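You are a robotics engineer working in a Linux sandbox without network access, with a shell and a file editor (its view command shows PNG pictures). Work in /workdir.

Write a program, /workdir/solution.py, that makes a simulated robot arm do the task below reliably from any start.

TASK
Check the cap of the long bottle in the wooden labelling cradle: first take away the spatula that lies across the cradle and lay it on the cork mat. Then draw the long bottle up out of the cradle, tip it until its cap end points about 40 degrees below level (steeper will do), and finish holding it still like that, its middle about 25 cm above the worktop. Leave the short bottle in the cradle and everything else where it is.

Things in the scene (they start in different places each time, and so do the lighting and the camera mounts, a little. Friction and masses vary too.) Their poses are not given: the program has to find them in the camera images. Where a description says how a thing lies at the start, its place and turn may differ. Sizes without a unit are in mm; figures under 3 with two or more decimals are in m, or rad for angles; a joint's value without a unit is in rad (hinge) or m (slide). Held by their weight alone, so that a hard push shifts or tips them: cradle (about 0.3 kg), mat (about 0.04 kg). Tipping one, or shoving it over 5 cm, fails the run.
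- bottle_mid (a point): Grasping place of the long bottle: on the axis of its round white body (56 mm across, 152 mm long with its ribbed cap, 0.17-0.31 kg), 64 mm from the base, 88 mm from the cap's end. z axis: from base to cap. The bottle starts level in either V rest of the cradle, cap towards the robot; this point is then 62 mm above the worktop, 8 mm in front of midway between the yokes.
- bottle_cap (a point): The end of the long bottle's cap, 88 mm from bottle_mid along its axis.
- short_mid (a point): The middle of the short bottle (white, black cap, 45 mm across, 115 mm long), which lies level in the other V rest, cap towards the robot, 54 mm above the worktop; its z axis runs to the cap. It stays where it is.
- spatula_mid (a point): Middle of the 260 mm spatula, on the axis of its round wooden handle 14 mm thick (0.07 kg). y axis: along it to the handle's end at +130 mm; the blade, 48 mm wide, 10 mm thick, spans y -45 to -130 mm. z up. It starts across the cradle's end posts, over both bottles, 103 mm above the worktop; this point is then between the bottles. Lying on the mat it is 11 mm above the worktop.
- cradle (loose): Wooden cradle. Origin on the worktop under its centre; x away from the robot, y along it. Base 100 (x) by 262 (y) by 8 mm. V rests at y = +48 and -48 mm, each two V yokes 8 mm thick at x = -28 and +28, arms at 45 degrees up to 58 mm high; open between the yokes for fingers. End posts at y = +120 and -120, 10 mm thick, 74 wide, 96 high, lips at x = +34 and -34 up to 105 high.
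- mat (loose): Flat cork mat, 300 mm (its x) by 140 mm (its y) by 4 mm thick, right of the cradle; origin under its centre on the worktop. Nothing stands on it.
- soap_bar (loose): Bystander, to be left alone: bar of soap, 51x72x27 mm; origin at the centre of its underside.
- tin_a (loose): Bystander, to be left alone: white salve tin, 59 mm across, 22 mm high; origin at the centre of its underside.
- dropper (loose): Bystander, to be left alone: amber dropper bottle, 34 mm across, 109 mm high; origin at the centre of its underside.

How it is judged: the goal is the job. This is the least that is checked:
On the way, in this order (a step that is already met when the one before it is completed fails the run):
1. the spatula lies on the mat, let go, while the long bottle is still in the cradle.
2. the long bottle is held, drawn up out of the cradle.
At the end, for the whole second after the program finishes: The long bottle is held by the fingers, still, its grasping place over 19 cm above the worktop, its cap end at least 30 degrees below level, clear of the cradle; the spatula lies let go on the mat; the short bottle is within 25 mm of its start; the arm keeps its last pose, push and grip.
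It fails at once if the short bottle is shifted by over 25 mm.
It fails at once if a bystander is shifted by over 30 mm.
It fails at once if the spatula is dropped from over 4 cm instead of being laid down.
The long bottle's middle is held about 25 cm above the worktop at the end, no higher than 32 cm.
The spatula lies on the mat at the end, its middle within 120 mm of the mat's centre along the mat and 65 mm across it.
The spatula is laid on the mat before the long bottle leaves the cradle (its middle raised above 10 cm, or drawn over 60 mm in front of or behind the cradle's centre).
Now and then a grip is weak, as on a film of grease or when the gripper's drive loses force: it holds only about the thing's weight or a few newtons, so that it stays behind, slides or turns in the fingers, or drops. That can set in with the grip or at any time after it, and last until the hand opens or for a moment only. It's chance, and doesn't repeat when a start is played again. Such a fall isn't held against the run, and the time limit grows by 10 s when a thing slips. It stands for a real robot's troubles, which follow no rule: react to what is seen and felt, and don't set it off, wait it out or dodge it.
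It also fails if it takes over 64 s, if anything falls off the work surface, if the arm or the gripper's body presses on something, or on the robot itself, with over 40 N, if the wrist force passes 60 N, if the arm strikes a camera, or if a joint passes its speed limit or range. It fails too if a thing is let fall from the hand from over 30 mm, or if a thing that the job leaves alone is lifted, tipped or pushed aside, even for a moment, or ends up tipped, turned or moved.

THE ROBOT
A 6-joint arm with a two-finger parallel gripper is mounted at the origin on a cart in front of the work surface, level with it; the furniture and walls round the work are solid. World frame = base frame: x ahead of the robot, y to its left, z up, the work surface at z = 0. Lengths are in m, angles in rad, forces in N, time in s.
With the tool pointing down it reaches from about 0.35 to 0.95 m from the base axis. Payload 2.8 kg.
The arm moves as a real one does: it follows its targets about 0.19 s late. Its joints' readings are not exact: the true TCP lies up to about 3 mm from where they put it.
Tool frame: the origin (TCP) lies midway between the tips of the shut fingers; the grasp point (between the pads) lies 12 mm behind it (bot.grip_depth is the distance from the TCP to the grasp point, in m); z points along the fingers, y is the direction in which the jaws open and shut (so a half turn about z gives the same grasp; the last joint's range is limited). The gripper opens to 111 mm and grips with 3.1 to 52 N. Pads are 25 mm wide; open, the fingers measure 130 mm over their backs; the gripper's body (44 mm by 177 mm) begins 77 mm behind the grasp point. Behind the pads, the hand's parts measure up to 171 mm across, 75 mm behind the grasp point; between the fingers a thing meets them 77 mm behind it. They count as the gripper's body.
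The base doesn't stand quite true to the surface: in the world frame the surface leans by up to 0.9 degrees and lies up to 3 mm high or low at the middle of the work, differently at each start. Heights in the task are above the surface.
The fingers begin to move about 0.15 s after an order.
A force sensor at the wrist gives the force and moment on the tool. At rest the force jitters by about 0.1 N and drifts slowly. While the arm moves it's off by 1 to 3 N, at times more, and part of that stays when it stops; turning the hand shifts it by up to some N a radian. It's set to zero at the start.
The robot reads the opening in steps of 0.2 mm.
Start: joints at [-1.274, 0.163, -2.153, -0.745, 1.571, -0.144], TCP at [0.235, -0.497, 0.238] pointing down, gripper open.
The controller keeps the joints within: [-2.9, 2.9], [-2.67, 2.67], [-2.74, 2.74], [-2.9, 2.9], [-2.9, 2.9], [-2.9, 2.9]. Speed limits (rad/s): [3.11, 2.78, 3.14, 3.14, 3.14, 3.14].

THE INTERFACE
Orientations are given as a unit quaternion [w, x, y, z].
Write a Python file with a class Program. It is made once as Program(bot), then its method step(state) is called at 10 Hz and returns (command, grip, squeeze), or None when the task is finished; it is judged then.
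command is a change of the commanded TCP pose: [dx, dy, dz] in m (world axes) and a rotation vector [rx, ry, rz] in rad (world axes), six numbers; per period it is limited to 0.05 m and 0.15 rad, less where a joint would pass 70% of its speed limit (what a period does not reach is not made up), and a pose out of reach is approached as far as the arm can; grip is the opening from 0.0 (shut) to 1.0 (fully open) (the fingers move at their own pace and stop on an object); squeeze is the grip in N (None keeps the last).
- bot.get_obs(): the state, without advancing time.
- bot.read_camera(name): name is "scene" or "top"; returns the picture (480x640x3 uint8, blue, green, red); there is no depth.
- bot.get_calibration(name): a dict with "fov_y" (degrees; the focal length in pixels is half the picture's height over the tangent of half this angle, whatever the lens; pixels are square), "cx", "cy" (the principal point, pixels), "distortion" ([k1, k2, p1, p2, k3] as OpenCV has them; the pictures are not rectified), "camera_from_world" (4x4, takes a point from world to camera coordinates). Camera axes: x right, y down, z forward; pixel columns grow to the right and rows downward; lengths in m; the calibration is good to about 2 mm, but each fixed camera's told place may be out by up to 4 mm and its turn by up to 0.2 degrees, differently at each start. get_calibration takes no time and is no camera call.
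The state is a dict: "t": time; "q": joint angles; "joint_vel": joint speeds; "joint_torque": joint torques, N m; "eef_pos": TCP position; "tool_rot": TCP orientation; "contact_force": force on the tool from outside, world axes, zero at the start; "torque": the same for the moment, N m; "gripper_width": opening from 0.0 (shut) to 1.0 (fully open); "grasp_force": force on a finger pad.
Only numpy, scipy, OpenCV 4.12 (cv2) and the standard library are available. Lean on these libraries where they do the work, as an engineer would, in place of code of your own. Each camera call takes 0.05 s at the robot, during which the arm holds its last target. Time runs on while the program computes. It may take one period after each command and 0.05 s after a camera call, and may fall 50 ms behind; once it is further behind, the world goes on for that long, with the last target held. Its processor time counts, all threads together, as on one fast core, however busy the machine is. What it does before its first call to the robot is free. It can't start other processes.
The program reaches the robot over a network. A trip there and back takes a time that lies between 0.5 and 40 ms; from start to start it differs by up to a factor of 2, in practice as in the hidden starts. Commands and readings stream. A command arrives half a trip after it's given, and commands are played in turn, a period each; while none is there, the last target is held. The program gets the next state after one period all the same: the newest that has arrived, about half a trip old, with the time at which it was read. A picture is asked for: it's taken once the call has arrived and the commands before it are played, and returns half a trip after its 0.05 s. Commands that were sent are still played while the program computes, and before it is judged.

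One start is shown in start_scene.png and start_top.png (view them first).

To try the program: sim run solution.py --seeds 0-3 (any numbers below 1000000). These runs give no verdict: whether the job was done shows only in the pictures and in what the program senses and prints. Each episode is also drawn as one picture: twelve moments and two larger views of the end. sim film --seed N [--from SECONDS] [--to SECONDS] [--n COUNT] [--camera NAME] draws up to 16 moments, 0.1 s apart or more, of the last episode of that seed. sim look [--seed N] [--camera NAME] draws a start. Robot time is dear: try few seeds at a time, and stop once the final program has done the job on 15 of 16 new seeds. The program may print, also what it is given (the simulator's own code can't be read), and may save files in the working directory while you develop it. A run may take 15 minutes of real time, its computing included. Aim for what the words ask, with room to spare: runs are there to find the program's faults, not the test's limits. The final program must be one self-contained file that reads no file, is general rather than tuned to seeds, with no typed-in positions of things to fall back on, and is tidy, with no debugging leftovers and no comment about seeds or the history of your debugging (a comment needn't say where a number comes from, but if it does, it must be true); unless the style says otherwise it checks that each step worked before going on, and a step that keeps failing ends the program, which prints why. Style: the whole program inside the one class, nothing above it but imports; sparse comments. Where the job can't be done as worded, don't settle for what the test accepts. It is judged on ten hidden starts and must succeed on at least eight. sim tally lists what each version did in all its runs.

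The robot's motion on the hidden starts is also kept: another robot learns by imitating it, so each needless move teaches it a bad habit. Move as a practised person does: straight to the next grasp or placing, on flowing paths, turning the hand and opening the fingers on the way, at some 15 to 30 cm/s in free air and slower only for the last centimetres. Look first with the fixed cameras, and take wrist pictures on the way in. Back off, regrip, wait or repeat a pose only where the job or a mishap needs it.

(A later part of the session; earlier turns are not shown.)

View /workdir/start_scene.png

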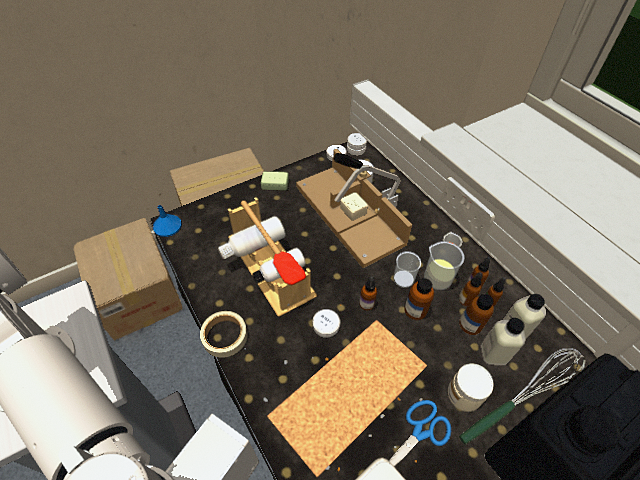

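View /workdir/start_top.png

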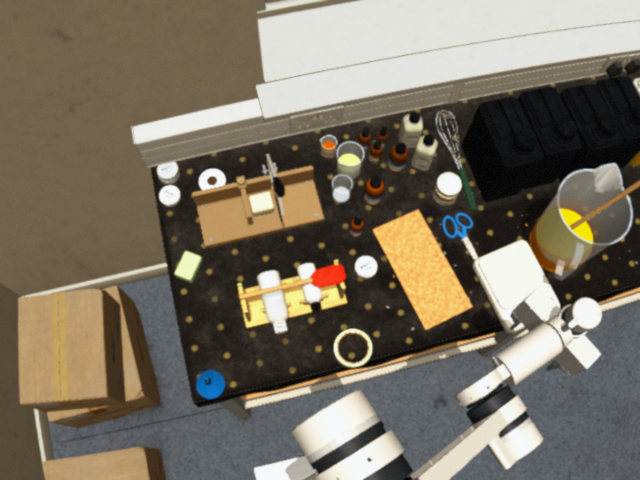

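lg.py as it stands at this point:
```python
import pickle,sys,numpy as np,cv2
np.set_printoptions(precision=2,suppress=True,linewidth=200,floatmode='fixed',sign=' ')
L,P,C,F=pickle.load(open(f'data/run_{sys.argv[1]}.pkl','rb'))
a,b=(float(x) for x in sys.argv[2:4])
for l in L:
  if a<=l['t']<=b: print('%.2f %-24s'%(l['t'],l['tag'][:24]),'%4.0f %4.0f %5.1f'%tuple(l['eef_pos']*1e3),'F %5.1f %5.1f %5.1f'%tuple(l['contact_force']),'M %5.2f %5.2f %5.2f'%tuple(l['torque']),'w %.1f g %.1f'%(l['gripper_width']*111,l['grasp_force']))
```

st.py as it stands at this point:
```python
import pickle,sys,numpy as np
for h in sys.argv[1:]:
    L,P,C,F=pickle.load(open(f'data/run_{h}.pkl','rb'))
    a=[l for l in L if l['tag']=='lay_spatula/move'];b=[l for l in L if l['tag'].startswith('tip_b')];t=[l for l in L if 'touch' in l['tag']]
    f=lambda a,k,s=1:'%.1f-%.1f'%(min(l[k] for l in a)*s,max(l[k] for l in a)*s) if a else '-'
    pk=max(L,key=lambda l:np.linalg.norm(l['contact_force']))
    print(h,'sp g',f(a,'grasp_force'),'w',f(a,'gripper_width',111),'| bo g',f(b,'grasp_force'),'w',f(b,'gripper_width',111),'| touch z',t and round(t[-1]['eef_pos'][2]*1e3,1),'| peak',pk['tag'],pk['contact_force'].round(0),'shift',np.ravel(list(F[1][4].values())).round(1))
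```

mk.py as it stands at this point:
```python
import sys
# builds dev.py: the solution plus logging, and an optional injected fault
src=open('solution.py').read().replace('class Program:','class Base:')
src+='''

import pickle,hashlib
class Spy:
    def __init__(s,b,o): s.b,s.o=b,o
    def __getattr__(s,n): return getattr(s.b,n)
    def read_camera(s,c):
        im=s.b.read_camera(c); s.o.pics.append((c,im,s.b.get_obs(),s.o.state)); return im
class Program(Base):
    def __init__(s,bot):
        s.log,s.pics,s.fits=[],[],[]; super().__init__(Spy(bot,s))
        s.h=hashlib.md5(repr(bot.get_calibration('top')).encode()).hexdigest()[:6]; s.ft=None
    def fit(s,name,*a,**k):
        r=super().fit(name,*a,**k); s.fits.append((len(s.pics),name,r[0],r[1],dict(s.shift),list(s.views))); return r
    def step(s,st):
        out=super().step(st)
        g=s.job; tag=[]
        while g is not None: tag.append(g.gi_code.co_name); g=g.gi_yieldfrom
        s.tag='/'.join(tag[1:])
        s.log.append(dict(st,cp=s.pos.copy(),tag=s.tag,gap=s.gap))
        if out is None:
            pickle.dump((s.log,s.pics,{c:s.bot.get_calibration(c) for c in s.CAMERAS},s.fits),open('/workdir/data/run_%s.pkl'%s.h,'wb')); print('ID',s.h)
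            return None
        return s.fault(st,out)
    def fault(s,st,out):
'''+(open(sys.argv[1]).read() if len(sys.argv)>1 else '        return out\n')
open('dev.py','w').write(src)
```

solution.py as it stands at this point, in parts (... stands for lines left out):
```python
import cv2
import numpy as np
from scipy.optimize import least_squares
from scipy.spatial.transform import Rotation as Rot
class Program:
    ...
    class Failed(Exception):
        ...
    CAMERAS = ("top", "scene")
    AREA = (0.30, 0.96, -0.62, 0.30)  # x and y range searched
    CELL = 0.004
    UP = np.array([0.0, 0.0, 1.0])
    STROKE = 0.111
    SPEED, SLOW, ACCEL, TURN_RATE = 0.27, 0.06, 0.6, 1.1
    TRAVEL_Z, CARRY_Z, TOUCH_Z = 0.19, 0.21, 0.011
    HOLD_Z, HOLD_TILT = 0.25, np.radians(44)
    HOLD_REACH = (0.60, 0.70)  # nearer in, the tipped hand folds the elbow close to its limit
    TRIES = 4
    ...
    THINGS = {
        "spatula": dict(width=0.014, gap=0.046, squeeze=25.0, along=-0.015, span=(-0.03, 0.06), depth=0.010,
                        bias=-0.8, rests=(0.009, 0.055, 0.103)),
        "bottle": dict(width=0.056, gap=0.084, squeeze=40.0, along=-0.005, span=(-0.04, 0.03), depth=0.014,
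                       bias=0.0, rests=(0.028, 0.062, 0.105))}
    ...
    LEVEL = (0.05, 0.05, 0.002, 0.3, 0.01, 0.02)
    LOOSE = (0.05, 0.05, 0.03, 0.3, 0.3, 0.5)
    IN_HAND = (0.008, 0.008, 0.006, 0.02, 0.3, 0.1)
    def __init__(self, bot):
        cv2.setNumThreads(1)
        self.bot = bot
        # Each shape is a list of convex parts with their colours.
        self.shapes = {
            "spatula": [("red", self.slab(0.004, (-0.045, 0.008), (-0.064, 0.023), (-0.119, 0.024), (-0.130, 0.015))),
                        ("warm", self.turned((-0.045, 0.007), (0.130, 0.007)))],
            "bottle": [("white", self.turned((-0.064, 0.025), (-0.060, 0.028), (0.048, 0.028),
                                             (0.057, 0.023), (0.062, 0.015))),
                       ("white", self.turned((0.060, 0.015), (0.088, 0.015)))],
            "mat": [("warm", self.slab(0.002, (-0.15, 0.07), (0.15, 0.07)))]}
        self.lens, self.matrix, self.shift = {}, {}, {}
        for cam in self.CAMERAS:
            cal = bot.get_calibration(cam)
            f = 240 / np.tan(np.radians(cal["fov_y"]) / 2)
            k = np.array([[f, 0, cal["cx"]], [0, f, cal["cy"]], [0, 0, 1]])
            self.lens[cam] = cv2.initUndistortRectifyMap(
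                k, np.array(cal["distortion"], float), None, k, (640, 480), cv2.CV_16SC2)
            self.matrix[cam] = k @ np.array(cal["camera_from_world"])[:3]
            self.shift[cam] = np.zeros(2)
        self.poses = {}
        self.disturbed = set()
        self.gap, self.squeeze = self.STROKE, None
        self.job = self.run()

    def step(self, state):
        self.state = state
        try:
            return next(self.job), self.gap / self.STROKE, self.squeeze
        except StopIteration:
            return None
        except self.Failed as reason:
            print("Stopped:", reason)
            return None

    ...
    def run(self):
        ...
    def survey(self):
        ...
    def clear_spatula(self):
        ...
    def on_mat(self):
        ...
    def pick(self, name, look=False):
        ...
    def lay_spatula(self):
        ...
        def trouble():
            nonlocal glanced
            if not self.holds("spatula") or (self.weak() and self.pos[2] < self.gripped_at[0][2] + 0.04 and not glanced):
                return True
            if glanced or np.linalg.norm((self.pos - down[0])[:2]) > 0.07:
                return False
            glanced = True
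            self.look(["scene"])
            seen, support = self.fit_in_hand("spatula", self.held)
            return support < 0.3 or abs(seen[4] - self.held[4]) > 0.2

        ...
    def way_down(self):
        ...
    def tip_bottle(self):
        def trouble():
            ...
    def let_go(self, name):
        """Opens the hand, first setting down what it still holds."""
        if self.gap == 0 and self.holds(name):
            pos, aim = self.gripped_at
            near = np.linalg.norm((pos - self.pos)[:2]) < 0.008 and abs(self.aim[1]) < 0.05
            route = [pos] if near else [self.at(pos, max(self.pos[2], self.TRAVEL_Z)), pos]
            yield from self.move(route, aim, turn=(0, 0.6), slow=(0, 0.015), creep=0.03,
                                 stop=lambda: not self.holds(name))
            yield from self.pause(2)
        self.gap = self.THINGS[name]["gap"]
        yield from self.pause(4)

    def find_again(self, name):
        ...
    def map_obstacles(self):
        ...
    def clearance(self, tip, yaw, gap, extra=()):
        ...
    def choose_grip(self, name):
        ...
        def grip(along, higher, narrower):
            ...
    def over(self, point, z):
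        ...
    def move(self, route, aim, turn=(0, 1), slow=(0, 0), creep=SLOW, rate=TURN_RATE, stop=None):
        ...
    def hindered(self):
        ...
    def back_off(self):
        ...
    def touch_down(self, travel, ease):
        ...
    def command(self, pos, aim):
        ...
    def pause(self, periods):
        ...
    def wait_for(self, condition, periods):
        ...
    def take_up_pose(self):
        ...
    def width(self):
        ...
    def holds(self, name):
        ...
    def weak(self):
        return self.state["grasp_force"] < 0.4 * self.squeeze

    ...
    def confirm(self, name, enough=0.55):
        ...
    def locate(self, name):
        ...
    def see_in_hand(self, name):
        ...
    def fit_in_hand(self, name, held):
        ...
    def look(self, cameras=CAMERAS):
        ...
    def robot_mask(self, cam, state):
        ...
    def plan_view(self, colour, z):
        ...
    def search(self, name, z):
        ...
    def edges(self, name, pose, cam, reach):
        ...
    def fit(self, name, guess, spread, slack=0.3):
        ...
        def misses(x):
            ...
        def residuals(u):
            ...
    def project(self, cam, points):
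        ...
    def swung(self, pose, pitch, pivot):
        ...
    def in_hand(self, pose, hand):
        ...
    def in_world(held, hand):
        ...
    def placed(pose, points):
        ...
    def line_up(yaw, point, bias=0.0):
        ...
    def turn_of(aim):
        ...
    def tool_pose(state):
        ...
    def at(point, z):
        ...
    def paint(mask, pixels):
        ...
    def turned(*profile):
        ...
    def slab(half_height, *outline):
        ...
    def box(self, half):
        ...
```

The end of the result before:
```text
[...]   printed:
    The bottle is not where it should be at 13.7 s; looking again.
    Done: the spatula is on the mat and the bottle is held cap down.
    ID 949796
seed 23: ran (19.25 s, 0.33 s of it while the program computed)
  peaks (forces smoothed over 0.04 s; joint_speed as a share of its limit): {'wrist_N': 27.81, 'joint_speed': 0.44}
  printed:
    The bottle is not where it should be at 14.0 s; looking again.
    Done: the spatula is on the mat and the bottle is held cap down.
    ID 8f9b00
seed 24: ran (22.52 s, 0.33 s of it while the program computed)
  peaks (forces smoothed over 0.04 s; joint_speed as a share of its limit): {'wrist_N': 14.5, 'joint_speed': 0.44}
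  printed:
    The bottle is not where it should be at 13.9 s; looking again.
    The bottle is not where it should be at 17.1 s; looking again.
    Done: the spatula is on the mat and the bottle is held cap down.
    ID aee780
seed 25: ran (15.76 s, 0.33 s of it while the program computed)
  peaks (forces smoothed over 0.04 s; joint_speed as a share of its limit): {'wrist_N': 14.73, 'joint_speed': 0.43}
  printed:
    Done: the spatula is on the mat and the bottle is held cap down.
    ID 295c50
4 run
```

```bash
cd /workdir; python3 lg.py 949796 11.6 16.6; echo; python3 lg.py 8f9b00 12.2 14.2;echo; python3 lg.py aee780 12 17.3; python3 st.py 949796 8f9b00 aee780 295c50; python3 lg.py 295c50 7.5 9.5
```

```text
11.66 pick/pause                524   -2  53.7 F   0.4   0.0   0.0 M  0.01  0.01  0.01 w 84.0 g 0.0
11.76 pick/wait_for/pause       523   -0  49.1 F   0.9  -0.4  -0.2 M -0.01  0.01 -0.00 w 84.0 g 0.0
12.02 pick/wait_for/pause       523    0  48.5 F  -0.4  -0.3   0.2 M -0.00  0.02 -0.01 w 66.8 g 0.0
12.12 tip_bottle/move           523    0  48.7 F  -0.1   6.0  -1.0 M  1.06  0.02 -0.06 w 55.0 g 40.2
12.22 tip_bottle/move           523    0  48.5 F  -2.7   0.4   6.3 M  0.14  0.48 -0.02 w 55.0 g 40.0
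12.32 tip_bottle/move           523    0  48.4 F   0.1   0.4  -0.2 M  0.17 -0.04 -0.03 w 55.0 g 30.0
12.42 let_go/move               523    0  49.0 F   0.1  -2.1  -0.9 M -0.36 -0.15  0.00 w 55.3 g 12.9
12.52 let_go/move               521    1  53.9 F  -0.7  -0.1  -3.5 M  0.03  0.03 -0.00 w 55.0 g 40.0
12.62 let_go/move               524    0  63.7 F   0.7  -0.4  -1.6 M -0.01 -0.04 -0.01 w 55.0 g 40.0
12.72 let_go/move               525    0  66.5 F  -0.9  -0.1  -2.9 M -0.00  0.09 -0.02 w 55.0 g 40.0
12.82 let_go/move               524    0  64.1 F   0.2  -0.4  -2.3 M -0.01 -0.04 -0.00 w 55.0 g 40.0
12.92 let_go/move               522    0  59.5 F   0.0  -0.3  -2.6 M -0.01 -0.05  0.02 w 55.0 g 40.0
13.02 let_go/move               522    1  55.1 F  -0.2  -0.6  -2.8 M -0.01 -0.03 -0.01 w 55.0 g 40.0
13.12 let_go/pause              522    1  51.7 F  -0.3  -0.1  -3.3 M  0.01 -0.04 -0.01 w 55.0 g 40.0
13.22 let_go/pause              522    0  49.6 F  -7.8  -0.4  18.3 M  0.05  1.56 -0.05 w 55.0 g 40.0
13.32 let_go/pause              523    0  49.6 F  -7.6   1.7  27.0 M  0.45  1.69 -0.25 w 55.0 g 40.0
13.42 let_go/pause              524    0  49.5 F  -7.3   1.8  25.8 M  0.46  1.62 -0.30 w 55.0 g 40.0
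13.52 let_go/pause              523    0  49.2 F   0.5  -0.0  -0.5 M  0.06 -0.05 -0.00 w 55.9 g 0.0
13.62 let_go/pause              523    0  48.4 F  -0.3   0.2  -0.1 M  0.02  0.03  0.00 w 65.4 g 0.0
13.72 pick/wait_for/pause       523    0  47.9 F  -0.1   0.0   0.5 M -0.00 -0.02 -0.01 w 77.4 g 0.0
13.97 pick/move                 523    0  47.9 F  -0.2   0.3   0.3 M  0.01 -0.01  0.01 w 84.0 g 0.0
14.07 pick/move                 522    0  47.5 F  -0.2  -0.3   0.2 M  0.00  0.00  0.00 w 84.0 g 0.0
14.18 pick/pause                522    1  47.1 F  -0.4  -0.0   0.5 M -0.00  0.01 -0.02 w 84.0 g 0.0
14.28 pick/pause                523    2  47.3 F  -0.3  -0.2  -0.2 M -0.00 -0.02 -0.00 w 84.0 g 0.0
14.38 pick/wait_for/pause       524    3  47.7 F  -0.4  -0.7  -0.3 M  0.01 -0.00  0.01 w 84.0 g 0.0
14.63 pick/wait_for/pause       525    3  47.9 F  -0.0  -0.4  -0.2 M -0.03  0.01 -0.01 w 66.8 g 0.0
14.73 tip_bottle/move           525    3  47.9 F  -0.2   3.9   1.6 M  0.65 -0.02 -0.05 w 55.0 g 40.1
14.83 tip_bottle/move           525    3  47.7 F   0.0   1.4   9.8 M  0.37 -0.07 -0.04 w 55.0 g 39.8
14.93 tip_bottle/move           525    3  47.7 F  -0.4   1.2  15.1 M  0.32 -0.04 -0.07 w 55.0 g 39.8
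15.03 tip_bottle/move           524    3  47.8 F   2.6  -0.3   2.3 M -0.14 -0.54  0.05 w 55.0 g 39.8
15.13 tip_bottle/move           522    3  51.6 F   0.2   0.9  -4.5 M  0.02 -0.02  0.00 w 55.0 g 39.8
15.23 tip_bottle/move           523    3  63.6 F   0.8  -0.5  -3.7 M -0.01 -0.08  0.02 w 55.0 g 39.8
15.33 tip_bottle/move           522    3  79.7 F  -1.0   0.8  -3.9 M -0.00 -0.01 -0.00 w 55.0 g 39.8
15.43 tip_bottle/move           525    3 102.8 F  -3.5  -2.4  -2.0 M -0.03  0.06 -0.02 w 55.0 g 39.8
15.53 tip_bottle/move           529    5 127.4 F  -0.4  -0.5  -2.2 M -0.03  0.02  0.00 w 55.0 g 39.8
15.63 tip_bottle/move           530    7 145.4 F  -0.6  -0.3  -1.4 M -0.01  0.10 -0.02 w 55.0 g 39.8
15.73 tip_bottle/move           532    7 158.6 F   0.6  -0.0  -3.7 M -0.02  0.19 -0.01 w 55.0 g 39.8
15.83 tip_bottle/move           536    7 172.7 F  -0.2  -0.3  -3.2 M -0.04  0.25 -0.00 w 55.0 g 39.8
15.93 tip_bottle/move           541    7 184.6 F  -1.0   0.6  -2.3 M -0.06  0.34  0.00 w 55.0 g 39.8
16.03 tip_bottle/move           546    8 193.6 F  -0.1   1.1  -2.6 M -0.05  0.42  0.02 w 55.0 g 39.8
16.13 tip_bottle/move           553    8 201.8 F  -2.0  -0.4  -1.9 M -0.05  0.51 -0.01 w 55.0 g 39.8
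16.23 tip_bottle/move           560    8 209.4 F   0.7  -2.0  -2.9 M -0.08  0.53 -0.01 w 55.0 g 39.8
16.33 tip_bottle/move           567    9 214.1 F  -1.4  -1.5  -2.7 M -0.08  0.72  0.01 w 55.0 g 39.8
16.43 tip_bottle/move           577    9 220.2 F  -1.9  -0.3  -3.0 M -0.08  0.69 -0.01 w 55.0 g 39.8
16.53 tip_bottle/move           590    9 225.4 F  -0.2   0.6  -1.6 M -0.08  0.71 -0.00 w 55.0 g 39.8

12.31 pick/wait_for/pause       524   31  48.3 F  -0.3   0.3  -0.0 M -0.01 -0.00  0.01 w 66.8 g 0.0
12.41 tip_bottle/move           524   30  48.3 F   1.1   5.0  -0.8 M  0.80 -0.19 -0.04 w 55.0 g 40.2
12.51 tip_bottle/move           524   30  48.1 F  -3.5   0.4   8.0 M -0.03  0.62 -0.07 w 55.0 g 40.0
12.61 tip_bottle/move           524   30  48.1 F  -0.4   0.1  -0.5 M -0.07  0.08 -0.07 w 55.3 g 16.8
12.71 let_go/move               523   30  48.6 F   0.8  -0.0  -0.2 M -0.01 -0.10 -0.04 w 55.3 g 7.5
12.81 let_go/move               521   31  53.3 F  -0.5  -0.0  -3.1 M -0.01  0.03  0.02 w 55.0 g 40.0
12.91 let_go/move               524   30  63.2 F   0.4   0.2  -0.7 M -0.03 -0.06  0.03 w 55.0 g 40.0
13.01 let_go/move               525   30  65.9 F  -1.0   0.4  -3.0 M -0.01  0.05  0.03 w 55.0 g 40.0
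13.11 let_go/move               524   30  63.6 F   0.1   0.8  -2.7 M -0.03 -0.03  0.02 w 55.0 g 40.0
13.21 let_go/move               523   30  58.9 F  -1.0   0.3  -1.6 M -0.01 -0.05  0.01 w 55.0 g 40.0
13.31 let_go/move               522   31  54.7 F  -0.3   0.3  -1.7 M -0.01 -0.03  0.01 w 55.0 g 40.0
13.41 let_go/pause              522   31  51.2 F  -0.3   0.1  -2.1 M -0.02 -0.03  0.00 w 55.0 g 40.0
13.51 let_go/pause              522   31  49.1 F  -5.1  -0.3  15.0 M  0.00  1.01 -0.16 w 55.0 g 40.0
13.61 let_go/pause              524   30  48.9 F  -9.2   0.7  26.1 M  0.13  1.98  0.13 w 55.0 g 40.0
13.71 let_go/pause              524   30  48.9 F  -9.1   1.0  25.5 M  0.17  1.94  0.19 w 55.0 g 40.0
13.81 let_go/pause              524   30  48.7 F   0.3   0.8  -0.9 M  0.01 -0.05  0.02 w 55.9 g 0.0
13.91 let_go/pause              523   30  47.8 F  -0.8  -0.0  -0.5 M  0.02  0.02  0.01 w 65.4 g 0.0
14.01 pick/wait_for/pause       523   30  47.3 F  -0.3  -0.1   0.3 M  0.01 -0.02  0.02 w 77.4 g 0.0

12.06 pick/move                 618  -41  75.8 F  -1.0  -1.6  -0.9 M -0.01 -0.00 -0.01 w 84.0 g 0.0
12.16 pick/move                 619  -40  67.7 F  -0.2  -0.2  -0.5 M  0.01 -0.01  0.01 w 84.0 g 0.0
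12.26 pick/pause                619  -38  60.1 F   0.4   1.0  -0.1 M  0.01  0.00 -0.00 w 84.0 g 0.0
12.36 pick/pause                618  -36  53.0 F  -0.8   0.5  -0.6 M  0.00  0.01  0.02 w 84.0 g 0.0
12.46 pick/wait_for/pause       618  -36  48.5 F  -0.5  -0.1  -0.3 M  0.00  0.00  0.00 w 84.0 g 0.0
12.72 pick/wait_for/pause       618  -35  47.7 F  -0.6  -3.9   0.5 M -0.63  0.03 -0.03 w 67.7 g 1.4
12.82 pick/wait_for/pause       618  -35  47.8 F  -0.0  -2.5   0.2 M -0.37  0.02 -0.00 w 55.5 g 0.8
12.92 tip_bottle/move           618  -35  47.7 F  -2.3  -0.2   4.7 M  0.01  0.40 -0.02 w 55.0 g 40.0
13.02 tip_bottle/move           619  -35  47.6 F  -3.6   0.0   8.4 M  0.10  0.69 -0.02 w 55.0 g 40.0
13.12 tip_bottle/move           619  -35  47.6 F  -3.5   0.0   8.4 M  0.08  0.70 -0.03 w 55.0 g 40.0
13.22 tip_bottle/move           618  -35  47.8 F   0.4   0.4  -2.2 M  0.10 -0.10 -0.01 w 55.0 g 40.0
13.32 tip_bottle/move           617  -35  50.5 F  -1.1  -0.8  -3.9 M  0.01 -0.03 -0.01 w 55.0 g 40.0
13.42 tip_bottle/move           617  -35  61.2 F   0.7  -0.9  -1.4 M -0.00  0.02 -0.01 w 54.8 g 24.9
13.52 let_go/pause              618  -35  77.6 F   0.4   0.9   0.8 M  0.24  0.02 -0.03 w 43.6 g 1.1
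13.62 let_go/pause              620  -36  97.8 F  -1.1   1.0  -0.5 M  0.01  0.01  0.01 w 18.8 g 0.0
13.72 let_go/pause              620  -35 113.6 F  -0.8  -0.1   1.4 M  0.01  0.02  0.00 w 4.2 g 0.0
13.82 let_go/pause              620  -34 118.4 F  -0.1  -0.8   1.2 M  0.01  0.03  0.02 w 13.3 g 0.0
13.92 pick/wait_for/pause       619  -34 117.8 F  -1.0  -0.2   0.4 M -0.00  0.04  0.00 w 25.2 g 0.0
14.18 pick/wait_for/pause       618  -34 117.1 F   0.0  -0.1   0.3 M -0.02  0.04 -0.01 w 56.8 g 0.0
14.28 pick/wait_for/pause       618  -34 117.1 F   0.0  -0.0   0.1 M -0.01  0.04  0.00 w 69.2 g 0.0
14.38 pick/move                 618  -34 117.1 F   0.0   0.0  -0.0 M -0.01  0.04  0.02 w 80.7 g 0.0
14.47 pick/move                 618  -34 117.1 F   0.1   0.0  -0.2 M -0.01  0.02 -0.01 w 83.6 g 0.0
14.57 pick/move                 618  -34 117.0 F   0.1  -0.3  -0.1 M  0.01  0.02  0.02 w 84.0 g 0.0
14.68 pick/move                 618  -34 116.2 F  -0.4   0.5   0.1 M -0.02  0.03 -0.01 w 84.0 g 0.0
14.78 pick/move                 618  -34 108.3 F  -0.1   0.3   0.7 M -0.00 -0.00  0.01 w 84.0 g 0.0
14.88 pick/move                 615  -33  90.9 F   0.5  -0.4  -0.3 M  0.03  0.04 -0.00 w 84.0 g 0.0
14.97 pick/move                 616  -34  75.9 F  -0.2  -0.3  -0.7 M -0.02 -0.01 -0.01 w 84.0 g 0.0
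15.07 pick/move                 618  -32  65.8 F  -0.3   0.1  -1.0 M -0.01  0.00  0.01 w 84.0 g 0.0
15.18 pick/move                 619  -30  60.1 F   0.8  -0.1  -0.1 M  0.00  0.00  0.01 w 84.0 g 0.0
15.28 pick/pause                621  -28  55.7 F   0.7   0.1   1.1 M  0.00 -0.01  0.00 w 84.0 g 0.0
15.38 pick/pause                621  -27  50.7 F  -0.1  -0.9   0.0 M -0.00  0.00  0.01 w 84.0 g 0.0
15.47 pick/wait_for/pause       621  -27  47.0 F   0.1   0.6  -0.1 M -0.01  0.01  0.01 w 84.0 g 0.0
15.73 pick/wait_for/pause       622  -27  46.7 F   0.0  -1.4  -0.5 M -0.20 -0.03 -0.01 w 67.7 g 0.5
15.83 pick/wait_for/pause       622  -27  46.7 F   0.1   4.1   0.8 M  0.82  0.07 -0.19 w 55.7 g 19.8
15.93 tip_bottle/move           622  -27  46.7 F   0.0  -0.3  -0.9 M -0.02 -0.01 -0.03 w 55.3 g 39.6
16.03 tip_bottle/move           622  -27  46.7 F   0.6   1.5   0.6 M  0.36 -0.14 -0.31 w 55.0 g 40.0
16.13 let_go/move               622  -27  46.7 F  -0.4  -0.3  -0.4 M  0.05  0.02 -0.04 w 55.3 g 8.0
16.23 let_go/move               622  -27  47.1 F  -0.2  -0.4  -0.2 M  0.02 -0.04 -0.02 w 55.3 g 7.8
16.33 let_go/move               622  -27  49.7 F  -0.2   0.8  -2.0 M  0.04  0.03 -0.05 w 55.3 g 7.8
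16.43 let_go/move               622  -27  52.1 F  -0.1   0.1  -0.7 M  0.02  0.01 -0.03 w 55.3 g 7.8
16.53 let_go/pause              622  -27  52.0 F  -0.5  -0.6  -0.7 M -0.14  0.05 -0.07 w 55.3 g 7.8
16.63 let_go/pause              622  -27  51.5 F  -0.5   0.1   0.4 M -0.02 -0.03 -0.09 w 55.3 g 7.8
16.73 let_go/pause              622  -27  49.3 F  -0.8  -0.3   1.2 M -0.07 -0.00 -0.08 w 55.3 g 7.8
16.83 let_go/pause              621  -26  47.2 F   0.4  -0.9   0.2 M -0.07 -0.02 -0.10 w 55.3 g 7.8
16.93 let_go/pause              621  -26  46.4 F   0.0  -0.3  -0.2 M -0.01  0.01 -0.02 w 55.7 g 0.0
17.03 let_go/pause              621  -26  46.3 F  -0.1   0.2  -0.0 M -0.00  0.01 -0.00 w 64.8 g 0.0
17.13 pick/wait_for/pause       622  -26  46.5 F  -0.1   0.3   0.2 M  0.01 -0.01 -0.01 w 76.7 g 0.0
949796 sp g - w - | bo g 30.0-40.2 w 55.0-55.0 | touch z 3.7 | peak let_go/pause [-8.  2. 27.] shift [ 0.7 -0.5 -0.6  0.4]
8f9b00 sp g - w - | bo g 16.8-40.2 w 55.0-55.3 | touch z 7.2 | peak let_go/pause [-9.  1. 26.] shift [ 1.  -0.7 -1.  -0.4]
aee780 sp g - w - | bo g 24.9-40.0 w 54.8-55.3 | touch z 0.6 | peak clear_spatula/lay_spatula/pause [-4.  2. 14.] shift [-0.5  0.6  0.5  1.2]
295c50 sp g - w - | bo g 40.0-40.3 w 55.0-55.0 | touch z 5.7 | peak clear_spatula/lay_spatula/pause [-3.  3. 15.] shift [ 0.2  0.2 -0.   0.8]
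7.56 clear_spatula/lay_spatul  563 -344  11.1 F  -0.2   0.2  -0.2 M  0.00  0.00 -0.00 w 13.0 g 25.0
7.66 clear_spatula/lay_spatul  563 -344   9.9 F  -0.2   0.1  -1.0 M -0.02  0.01 -0.01 w 13.0 g 25.0
7.76 clear_spatula/lay_spatul  564 -344   8.5 F  -0.3   0.0  -0.6 M -0.02  0.03 -0.00 w 13.0 g 25.0
7.86 clear_spatula/lay_spatul  564 -344   6.8 F  -0.6   0.3  -0.4 M -0.03 -0.01 -0.01 w 13.0 g 25.0
7.96 clear_spatula/lay_spatul  564 -345   5.7 F  -2.8   1.7   9.4 M  0.34  0.54 -0.00 w 13.0 g 30.1
8.06 clear_spatula/lay_spatul  565 -345   5.6 F  -3.4   3.2  15.2 M  0.55  0.88 -0.03 w 13.0 g 32.9
8.16 clear_spatula/lay_spatul  565 -345   5.6 F  -3.6   3.1  14.6 M  0.52  0.82 -0.02 w 13.0 g 32.6
8.26 clear_spatula/lay_spatul  565 -345   5.7 F  -0.9   0.8   3.0 M  0.13  0.23 -0.02 w 13.0 g 26.6
8.36 clear_spatula/lay_spatul  565 -345   6.0 F   0.0   0.0  -0.4 M -0.05  0.00 -0.00 w 13.0 g 25.1
8.46 pick/move                 564 -345   7.0 F  -0.5   0.1   0.0 M -0.01  0.00 -0.00 w 13.9 g 0.0
8.56 pick/move                 565 -346   9.0 F  -0.2   0.5  -0.3 M -0.00 -0.03  0.01 w 23.4 g 0.0
8.66 pick/move                 565 -346  10.6 F  -0.1   0.5   0.8 M -0.02 -0.01  0.02 w 35.4 g 0.0
8.76 pick/move                 565 -345  14.3 F  -0.3   0.3   0.3 M -0.01  0.00  0.01 w 47.5 g 0.0
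8.86 pick/move                 564 -345  22.6 F   1.3  -0.1  -0.6 M  0.00  0.01 -0.01 w 59.9 g 0.0
8.96 pick/move                 564 -345  37.7 F   1.9  -0.1   0.1 M -0.01  0.00 -0.02 w 72.3 g 0.0
9.06 pick/move                 564 -345  58.5 F   1.1   0.1  -0.8 M  0.01 -0.00 -0.02 w 82.0 g 0.0
9.16 pick/move                 564 -345  83.1 F  -1.0   0.0  -0.6 M -0.02 -0.01  0.01 w 83.8 g 0.0
9.26 pick/move                 562 -343 108.5 F  -0.0   0.0  -0.7 M -0.00 -0.01  0.00 w 84.0 g 0.0
9.36 pick/move                 560 -341 133.9 F   0.7  -0.2   0.3 M -0.07  0.01 -0.01 w 84.0 g 0.0
9.46 pick/move                 562 -331 159.2 F  -0.5  -1.6   1.6 M -0.08 -0.01 -0.01 w 84.0 g 0.0
```

```bash
cd /workdir; cat > rp.py <<'E'
s=open('solution.py').read()
def rep(a,b):
    global s
    assert s.count(a)==1,a
    s=s.replace(a,b)
    open('solution.py','w').write(s)
E
python3 - <<'E'
from rp import rep
rep('''        self.state = state
        try:''','''        self.state = state
        self.pad_forces = self.pad_forces[-2:] + [state["grasp_force"]]
        try:''')
rep('''        self.poses = {}
''','''        self.poses = {}
        self.pad_forces = []
''')
rep('return self.state["grasp_force"] < 0.4 * self.squeeze','return max(self.pad_forces) < 0.4 * self.squeeze')
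rep('''            pos, aim = self.gripped_at
            near = np.linalg.norm((pos - self.pos)[:2]) < 0.008 and abs(self.aim[1]) < 0.05
            route = [pos] if near else [self.at(pos, max(self.pos[2], self.TRAVEL_Z)), pos]
            yield from self.move(route, aim, turn=(0, 0.6), slow=(0, 0.015), creep=0.03,
                                 stop=lambda: not self.holds(name))
            yield from self.pause(2)
''','''            pos, aim = self.gripped_at
            route = [self.at(pos, min(self.pos[2], pos[2] + 0.01))]
            if np.linalg.norm((pos - self.pos)[:2]) > 0.008 or np.abs(aim - self.aim).max() > 0.1:
                route.insert(0, self.at(pos, max(self.pos[2], self.TRAVEL_Z)))
            if (yield from self.move(route, aim, turn=(0, 0.6), slow=(0, 0.012), creep=0.03,
                                     stop=lambda: not self.holds(name))):
                yield from self.touch_down(self.pos[2] - pos[2], 0.002)
                yield from self.pause(1)
''')
rep('self.pos[2] < self.gripped_at[0][2] + 0.04','self.pos[2] < self.gripped_at[0][2] + 0.06')
E
cat > f1.txt <<'E'
        kind={'fdcd7e':'s1','2d49ef':'s2','9e06d1':'b1','f829d5':'b2'}.get(s.h)
        z,y=st['eef_pos'][2],st['eef_pos'][1]
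        hit={'s1':'lay_spatula' in s.tag and z>.135,'s2':'lay_spatula' in s.tag and y<-.12,'b1':'tip_bottle' in s.tag and z>.16,'b2':'tip_bottle' in s.tag and z>.235}[kind]
        if hit and s.ft is None: s.ft=st['t']; print('FAULT',kind,st['t'])
        if s.ft is not None and st['t']<s.ft+.25: return out[0],(.02 if kind[0]=='s' else .06)/.111,out[2]
        return out
E
python3 mk.py f1.txt; sim run dev.py --seeds 0-3
```

```text
seed 0: ran (28.38 s, 2.05 s of it while the program computed)
  peaks (forces smoothed over 0.04 s; joint_speed as a share of its limit): {'wrist_N': 18.02, 'joint_speed': 0.42}
  printed:
    FAULT s1 5.0
    The spatula is not where it should be at 5.7 s; looking again.
    Done: the spatula is on the mat and the bottle is held cap down.
    ID fdcd7e
seed 1: ran (28.37 s, 1.94 s of it while the program computed)
  peaks (forces smoothed over 0.04 s; joint_speed as a share of its limit): {'wrist_N': 25.31, 'joint_speed': 0.47}
  printed:
    FAULT s2 5.7833
    The spatula is not where it should be at 6.5 s; looking again.
    Done: the spatula is on the mat and the bottle is held cap down.
    ID 2d49ef
seed 2: ran (33.55 s, 1.54 s of it while the program computed)
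  peaks (forces smoothed over 0.04 s; joint_speed as a share of its limit): {'wrist_N': 50.05, 'joint_speed': 0.47}
  printed:
    FAULT b1 13.875
    The bottle is not where it should be at 14.9 s; looking again.
    The hand is hindered at 24.4 s; backing off.
    The bottle is not where it should be at 25.5 s; looking again.
    The hand is hindered at 29.1 s; backing off.
    The bottle is not where it should be at 30.2 s; looking again.
    The hand is hindered at 31.0 s; backing off.
    The bottle is not where it should be at 32.1 s; looking again.
    Stopped: could not lift and hold the bottle in 4 tries
    ID 9e06d1
seed 3: ran (30.59 s, 2.04 s of it while the program computed)
  peaks (forces smoothed over 0.04 s; joint_speed as a share of its limit): {'wrist_N': 29.54, 'joint_speed': 0.42}
  printed:
    FAULT b2 14.3
    The bottle is not where it should be at 16.0 s; looking again.
    Done: the spatula is on the mat and the bottle is held cap down.
    ID f829d5
seed 0 drawn, picture: /workdir/pics/film_42_0.png
seed 1 drawn, picture: /workdir/pics/film_42_1.png
seed 2 drawn, picture: /workdir/pics/film_42_2.png
seed 3 drawn, picture: /workdir/pics/film_42_3.png
4 run
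```

View /workdir/pics/film_42_2.png

View /workdir/pics/film_42_3.png

View /workdir/pics/film_42_1.png

```bash
cd /workdir; python3 lg.py 9e06d1 22.5 25.5; python3 lg.py 9e06d1 29.8 31.5; python3 - <<'E'
import pickle,numpy as np
np.set_printoptions(precision=3,suppress=True,linewidth=200)
for h in ('fdcd7e','2d49ef','9e06d1','f829d5'):
    L,P,C,F=pickle.load(open(f'data/run_{h}.pkl','rb'));best={}
    for f in F:
        k=(f[0],f[1])
        if k not in best or f[3]>best[k][3]: best[k]=f
    print(h)
    for i,f in enumerate(best.values()): print(' ',i-3,'%.1f'%P[f[0]-1][2]['t'],f[1],f[2],round(f[3],2))
E
```

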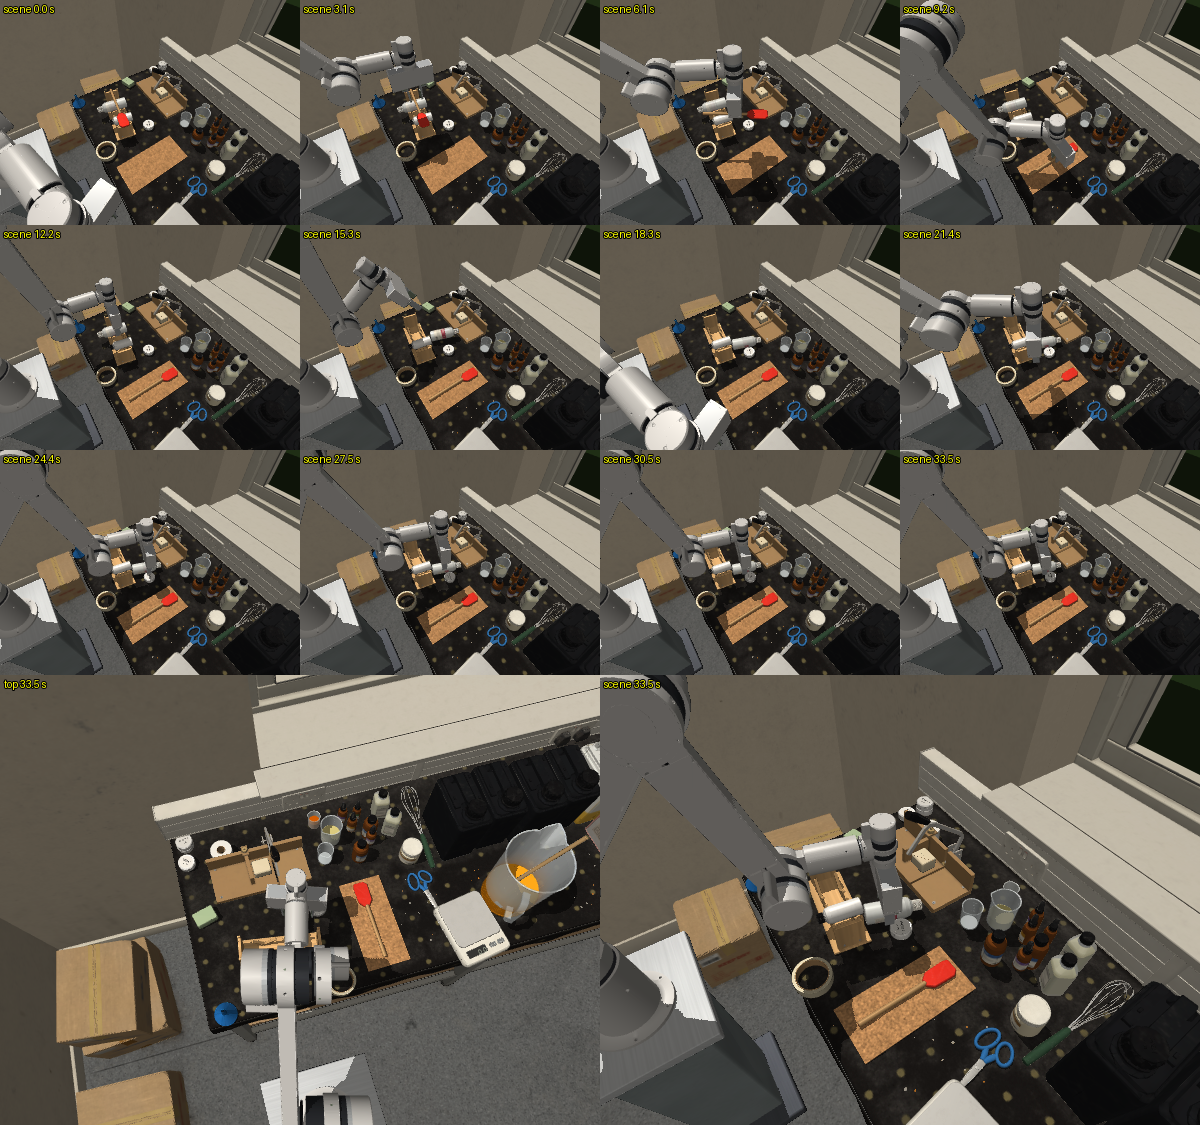

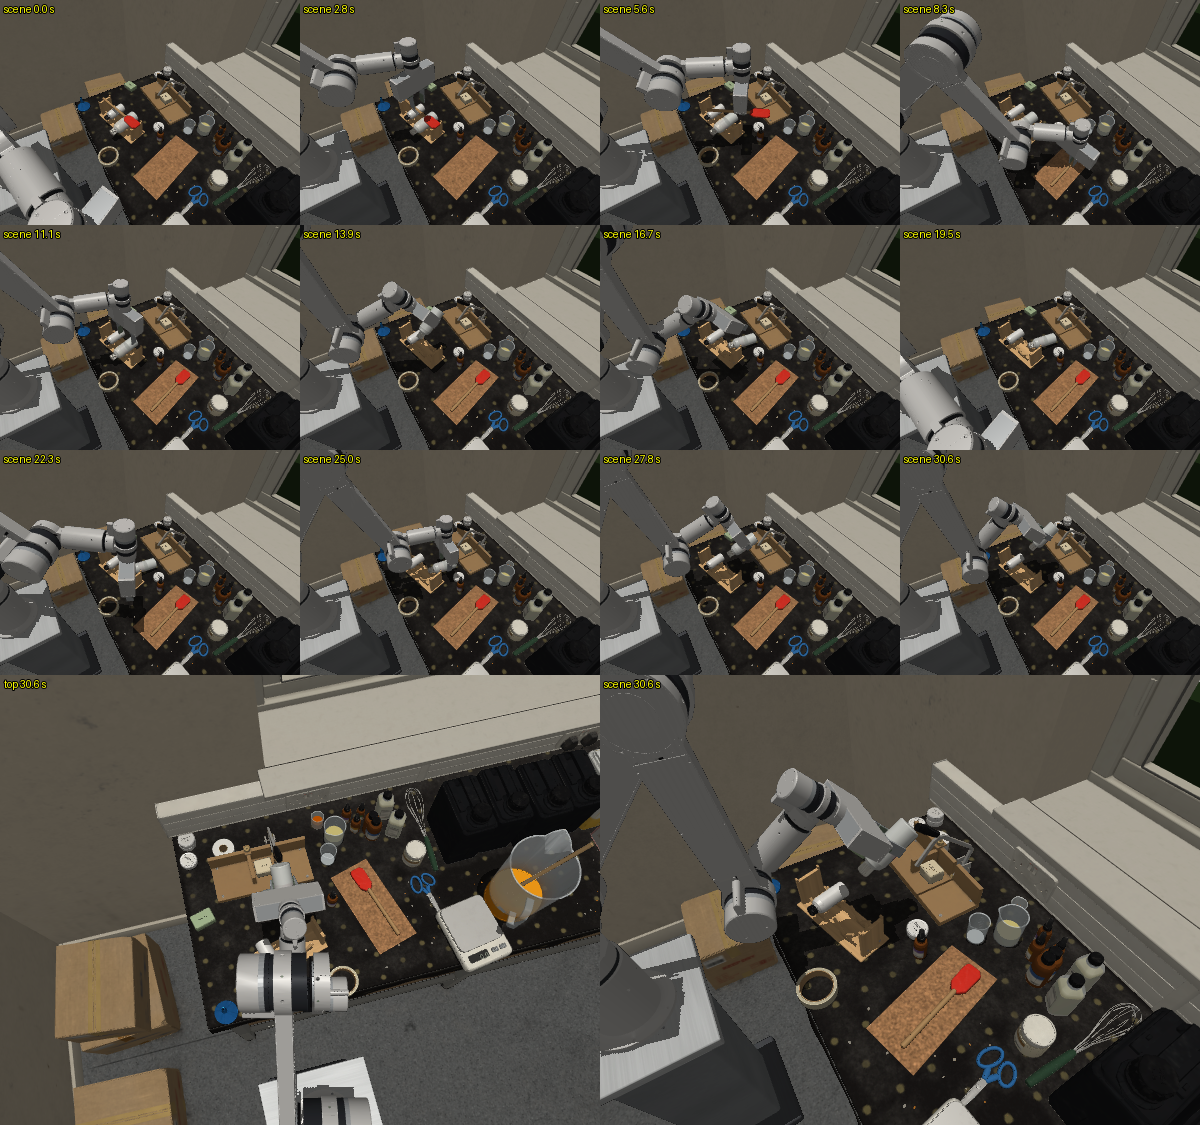

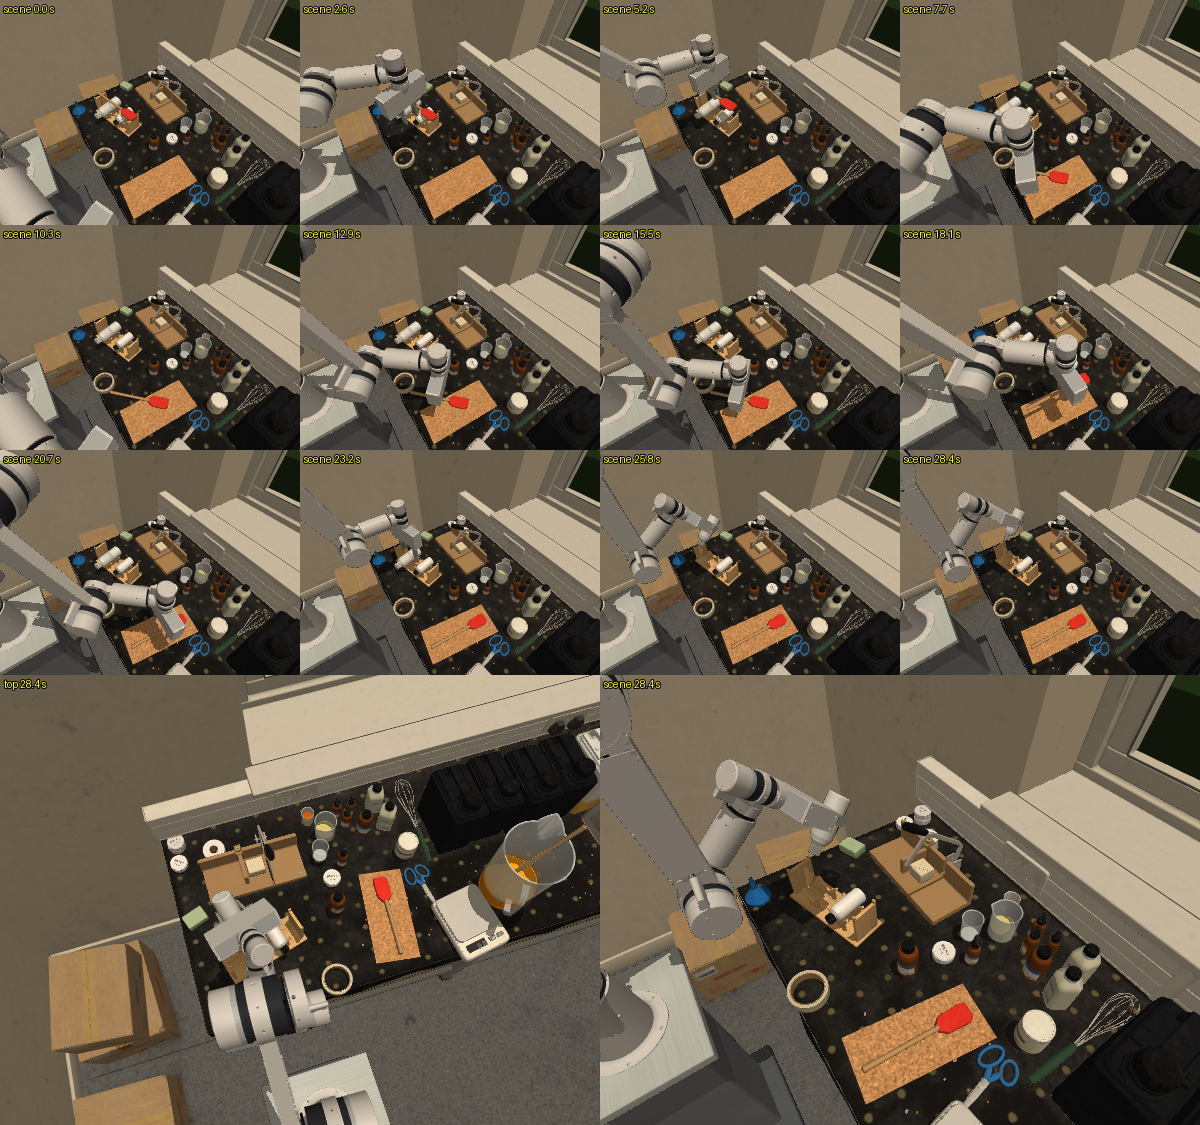

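```text
22.53 pick/move                 635  -92  78.7 F   0.5  -0.6  -0.5 M -0.01 -0.01  0.00 w 84.0 g 0.0
22.63 pick/move                 635  -92  69.2 F   0.3  -0.3   0.4 M -0.02 -0.00 -0.00 w 84.0 g 0.0
22.73 pick/move                 636  -92  64.0 F  -0.2  -0.1   0.3 M  0.00  0.01 -0.01 w 84.0 g 0.0
22.83 pick/move                 636  -92  60.8 F  -0.8   0.1  -0.2 M -0.01  0.01  0.00 w 84.0 g 0.0
22.93 pick/move                 636  -92  57.9 F   0.0  -0.5  -0.0 M -0.02  0.00  0.01 w 84.0 g 0.0
23.03 pick/move                 636  -92  54.6 F  -0.4  -0.3   0.2 M -0.01  0.01 -0.00 w 84.0 g 0.0
23.13 pick/move                 636  -92  51.4 F  -0.6  -0.4   0.9 M -0.01 -0.01  0.01 w 84.0 g 0.0
23.23 pick/move                 635  -92  48.5 F   0.6  -0.0   0.4 M -0.01  0.00 -0.00 w 84.0 g 0.0
23.33 pick/move                 635  -92  45.7 F   0.3   0.2   0.4 M  0.01 -0.01  0.01 w 84.0 g 0.0
23.43 pick/move                 635  -92  43.0 F   0.3  -0.1   0.3 M  0.01  0.01  0.01 w 84.0 g 0.0
23.53 pick/move                 635  -92  40.6 F   0.3  -0.2   0.1 M -0.01 -0.00  0.00 w 84.0 g 0.0
23.63 pick/move                 636  -92  38.6 F   0.1  -0.1   0.4 M -0.01 -0.01 -0.00 w 84.0 g 0.0
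23.73 pick/move                 636  -92  36.1 F   0.5   0.1   0.7 M -0.01 -0.01 -0.00 w 84.0 g 0.0
23.83 pick/move                 636  -92  33.7 F   0.1  -0.5   0.7 M -0.01 -0.01 -0.01 w 84.0 g 0.0
23.93 pick/move                 636  -92  31.2 F  -0.5  -0.5  -0.1 M  0.00  0.00 -0.02 w 84.0 g 0.0
24.03 pick/move                 636  -92  28.7 F  -0.1  -0.2  -0.2 M -0.00 -0.00  0.00 w 84.0 g 0.0
24.13 pick/move                 636  -92  26.3 F   0.6  -0.0   0.7 M -0.01 -0.02  0.02 w 84.0 g 0.0
24.23 pick/move                 636  -92  23.8 F   0.3  -0.2   0.7 M -0.00  0.01  0.01 w 84.0 g 0.0
24.33 pick/move                 636  -92  21.3 F  -0.3  -0.4   0.6 M -0.01 -0.02 -0.01 w 84.0 g 0.0
24.43 pick/move/back_off        638  -93  20.1 F  -2.6   0.2  14.5 M -0.51  0.74 -0.13 w 84.0 g 7.2
24.53 pick/move/back_off        639  -93  20.1 F  -4.4   0.4  26.9 M -0.95  1.31 -0.23 w 84.0 g 13.2
24.63 pick/move/back_off/pause  640  -93  20.1 F  -3.5   0.3  26.0 M -1.04  1.14 -0.20 w 84.0 g 12.9
24.73 pick/move/back_off/pause  640  -93  20.2 F  -0.7  -1.6  13.0 M -0.82  0.39 -0.06 w 84.0 g 6.7
24.83 pick/move/back_off/pause  639  -93  20.4 F  -0.0   0.2   0.4 M -0.03  0.01  0.00 w 84.0 g 0.2
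24.93 pick/move/back_off/pause  639  -93  20.9 F  -0.1   0.2  -0.2 M -0.01 -0.00  0.02 w 84.0 g 0.0
25.03 pick/move/back_off/pause  639  -93  22.6 F  -0.2   0.2  -0.4 M -0.00 -0.00  0.00 w 84.0 g 0.0
25.13 let_go/pause              638  -93  23.8 F   0.3   0.1   0.0 M  0.00 -0.03  0.00 w 84.0 g 0.0
25.23 let_go/pause              637  -93  23.9 F   0.4  -0.0  -0.2 M  0.03 -0.00 -0.00 w 84.0 g 0.0
25.33 let_go/pause              637  -92  23.7 F  -0.0  -0.4  -0.6 M  0.01 -0.02 -0.01 w 84.0 g 0.0
25.43 let_go/pause              637  -92  23.6 F  -0.2   0.0  -0.2 M  0.01 -0.02  0.00 w 84.0 g 0.0
29.80 let_go/pause              616  -86  25.0 F  -0.2  -0.4  -0.1 M  0.01 -0.01 -0.00 w 84.0 g 0.0
29.90 let_go/pause              615  -87  24.7 F  -0.6  -0.4  -0.4 M -0.00 -0.00  0.01 w 84.0 g 0.0
30.00 let_go/pause              614  -87  24.6 F  -0.3  -0.4   0.1 M  0.01 -0.02  0.02 w 84.0 g 0.0
30.10 let_go/pause              614  -86  24.5 F  -0.1  -0.3  -0.3 M -0.00 -0.01  0.00 w 84.0 g 0.0
30.20 pick/wait_for/pause       613  -86  24.5 F   0.0  -0.1  -0.1 M -0.01 -0.01 -0.02 w 84.0 g 0.0
30.47 pick/move                 613  -86  24.5 F  -0.0  -0.2   0.1 M -0.02 -0.02 -0.02 w 84.0 g 0.0
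30.57 pick/move                 613  -86  24.4 F   0.0  -0.3  -0.3 M -0.01 -0.01 -0.00 w 84.0 g 0.0
30.67 pick/move                 613  -86  24.5 F  -0.1  -0.1   0.2 M  0.01 -0.01 -0.00 w 84.0 g 0.0
30.77 pick/move                 613  -86  24.5 F  -0.0  -0.1   0.1 M  0.01 -0.00 -0.00 w 84.0 g 0.0
30.87 pick/move                 613  -86  23.1 F  -0.1  -0.3   0.5 M -0.03 -0.01 -0.01 w 84.0 g 0.0
30.97 pick/move/back_off        613  -86  20.1 F  -4.9   2.1  23.3 M -0.46  1.10 -0.24 w 84.0 g 11.2
31.07 pick/move/back_off        615  -87  19.4 F  -9.5   5.5  48.0 M -1.10  2.32 -0.49 w 84.0 g 24.3
31.17 pick/move/back_off/pause  615  -87  19.4 F  -9.7   5.2  48.9 M -1.16  2.31 -0.51 w 84.0 g 24.5
31.27 pick/move/back_off/pause  615  -87  19.6 F  -3.3   1.5  26.8 M -0.91  0.96 -0.21 w 84.0 g 13.5
31.37 pick/move/back_off/pause  614  -87  20.2 F   2.4   0.3  10.7 M -0.41 -0.37  0.08 w 84.0 g 5.2
31.47 pick/move/back_off/pause  613  -86  20.3 F   1.6  -0.2   5.5 M -0.34 -0.22  0.08 w 84.0 g 2.8
fdcd7e
  -3 0.1 spatula [0.548 0.003 0.103 1.459 0.004 0.005] 0.89
  -2 0.1 bottle [ 0.542  0.056  0.063  3.064 -0.001  0.001] 0.9
  -1 0.1 mat [ 0.571 -0.301  0.002  3.29   0.002  0.004] 0.91
  0 5.9 spatula [0.546 0.002 0.103 1.536 0.004 0.005] 0.43
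  1 8.6 spatula [ 0.546 -0.048  0.095  1.505  0.091  0.151] 0.93
  2 9.8 spatula [ 0.546 -0.049  0.094  1.5    0.105  0.145] 0.93
  3 9.8 mat [ 0.571 -0.301  0.     3.289  0.004  0.004] 0.91
  4 9.8 bottle [ 0.542  0.056  0.063  3.062 -0.002  0.002] 0.89
  5 18.1 spatula [ 0.574 -0.218  0.222  2.868  0.015  0.166] 0.84
  6 23.9 spatula [ 0.58  -0.298  0.009 -2.987 -0.008  0.004] 0.79
  7 26.5 bottle [0.596 0.065 0.248 3.06  0.802 0.013] 0.85
  8 27.0 bottle [0.597 0.066 0.248 3.057 0.803 0.032] 0.82
2d49ef
  -3 0.2 spatula [ 0.54   0.039  0.102  1.856 -0.001  0.012] 0.87
  -2 0.2 bottle [ 0.52   0.084  0.061  3.408 -0.002 -0.   ] 0.76
  -1 0.2 mat [ 0.514 -0.372  0.002  3.053 -0.     0.009] 0.91
  0 6.7 spatula [ 0.552  0.042  0.102  1.836 -0.001  0.012] 0.12
  1 8.9 spatula [ 0.467 -0.287  0.005  2.347 -0.028  0.272] 0.91
  2 10.0 spatula [ 0.467 -0.287  0.006  2.348 -0.032  0.271] 0.91
  3 10.0 mat [ 0.514 -0.372  0.001  3.053  0.     0.01 ] 0.89
  4 10.0 bottle [ 0.52   0.084  0.06   3.41  -0.004 -0.   ] 0.81
  5 17.5 spatula [ 0.478 -0.293  0.176  2.632 -0.013  0.123] 0.87
  6 23.9 spatula [ 0.519 -0.369  0.009  3.057 -0.008  0.002] 0.66
  7 26.5 bottle [ 0.589  0.101  0.245 -2.867  0.786 -0.115] 0.88
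  8 26.9 bottle [ 0.589  0.101  0.245 -2.873  0.792 -0.036] 0.87
9e06d1
  -3 0.1 spatula [ 0.515 -0.009  0.103  1.388  0.005  0.002] 0.89
  -2 0.1 bottle [0.518 0.045 0.061 2.954 0.003 0.005] 0.89
  -1 0.1 mat [ 0.527 -0.309  0.001  0.022 -0.001 -0.015] 0.9
  0 6.3 spatula [ 0.525 -0.204  0.217  2.722 -0.014  0.124] 0.86
  1 12.6 spatula [ 0.535 -0.306  0.01  -3.111 -0.006  0.005] 0.75
  2 15.0 bottle [0.518 0.045 0.061 2.954 0.003 0.005] 0.0
  3 18.2 bottle [ 0.621 -0.087  0.024 -0.348 -0.01  -0.044] 0.89
  4 19.0 bottle [ 0.621 -0.087  0.024 -0.348 -0.005 -0.482] 0.9
  5 19.0 mat [ 0.528 -0.31   0.     0.018 -0.003 -0.022] 0.9
  6 19.0 spatula [ 0.535 -0.303  0.009 -3.137 -0.011  0.01 ] 0.75
  7 25.7 bottle [ 0.62  -0.089  0.026  5.939 -0.    -0.001] 0.84
  8 30.4 bottle [ 0.62  -0.088  0.025  5.941 -0.    -0.001] 0.86
  9 32.2 bottle [ 0.62  -0.088  0.025  5.939 -0.    -0.001] 0.85
f829d5
  -3 0.1 spatula [ 0.504 -0.012  0.102  1.843  0.005  0.013] 0.87
  -2 0.1 bottle [ 0.514 -0.06   0.061  3.41   0.001 -0.002] 0.74
  -1 0.1 mat [ 0.591 -0.324  0.001  3.417  0.002  0.014] 0.91
  0 6.2 spatula [ 0.564 -0.234  0.218  3.102 -0.01   0.016] 0.45
  1 12.0 spatula [ 0.598 -0.34   0.011 -2.848 -0.004 -0.001] 0.85
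  2 14.6 bottle [ 0.594 -0.073  0.203 -2.866  0.86  -0.01 ] 0.71
  3 16.1 bottle [ 0.516 -0.059  0.06   3.149  0.001 -0.002] 0.09
  4 19.2 bottle [ 0.625 -0.05   0.034  3.104 -0.131  0.095] 0.9
  5 20.1 bottle [ 0.626 -0.05   0.034  3.103 -0.13   0.076] 0.9
  6 20.1 mat [ 0.591 -0.325  0.002  3.417  0.003  0.023] 0.91
  7 20.1 spatula [ 0.598 -0.34   0.011 -2.847 -0.007 -0.002] 0.85
  8 26.1 spatula [ 0.598 -0.34   0.011 -2.848 -0.011 -0.003] 0.83
  9 28.7 bottle [ 0.629 -0.046  0.242  3.07   0.668  0.04 ] 0.87
  10 29.2 bottle [ 0.629 -0.045  0.241  3.067  0.668  0.051] 0.85
```

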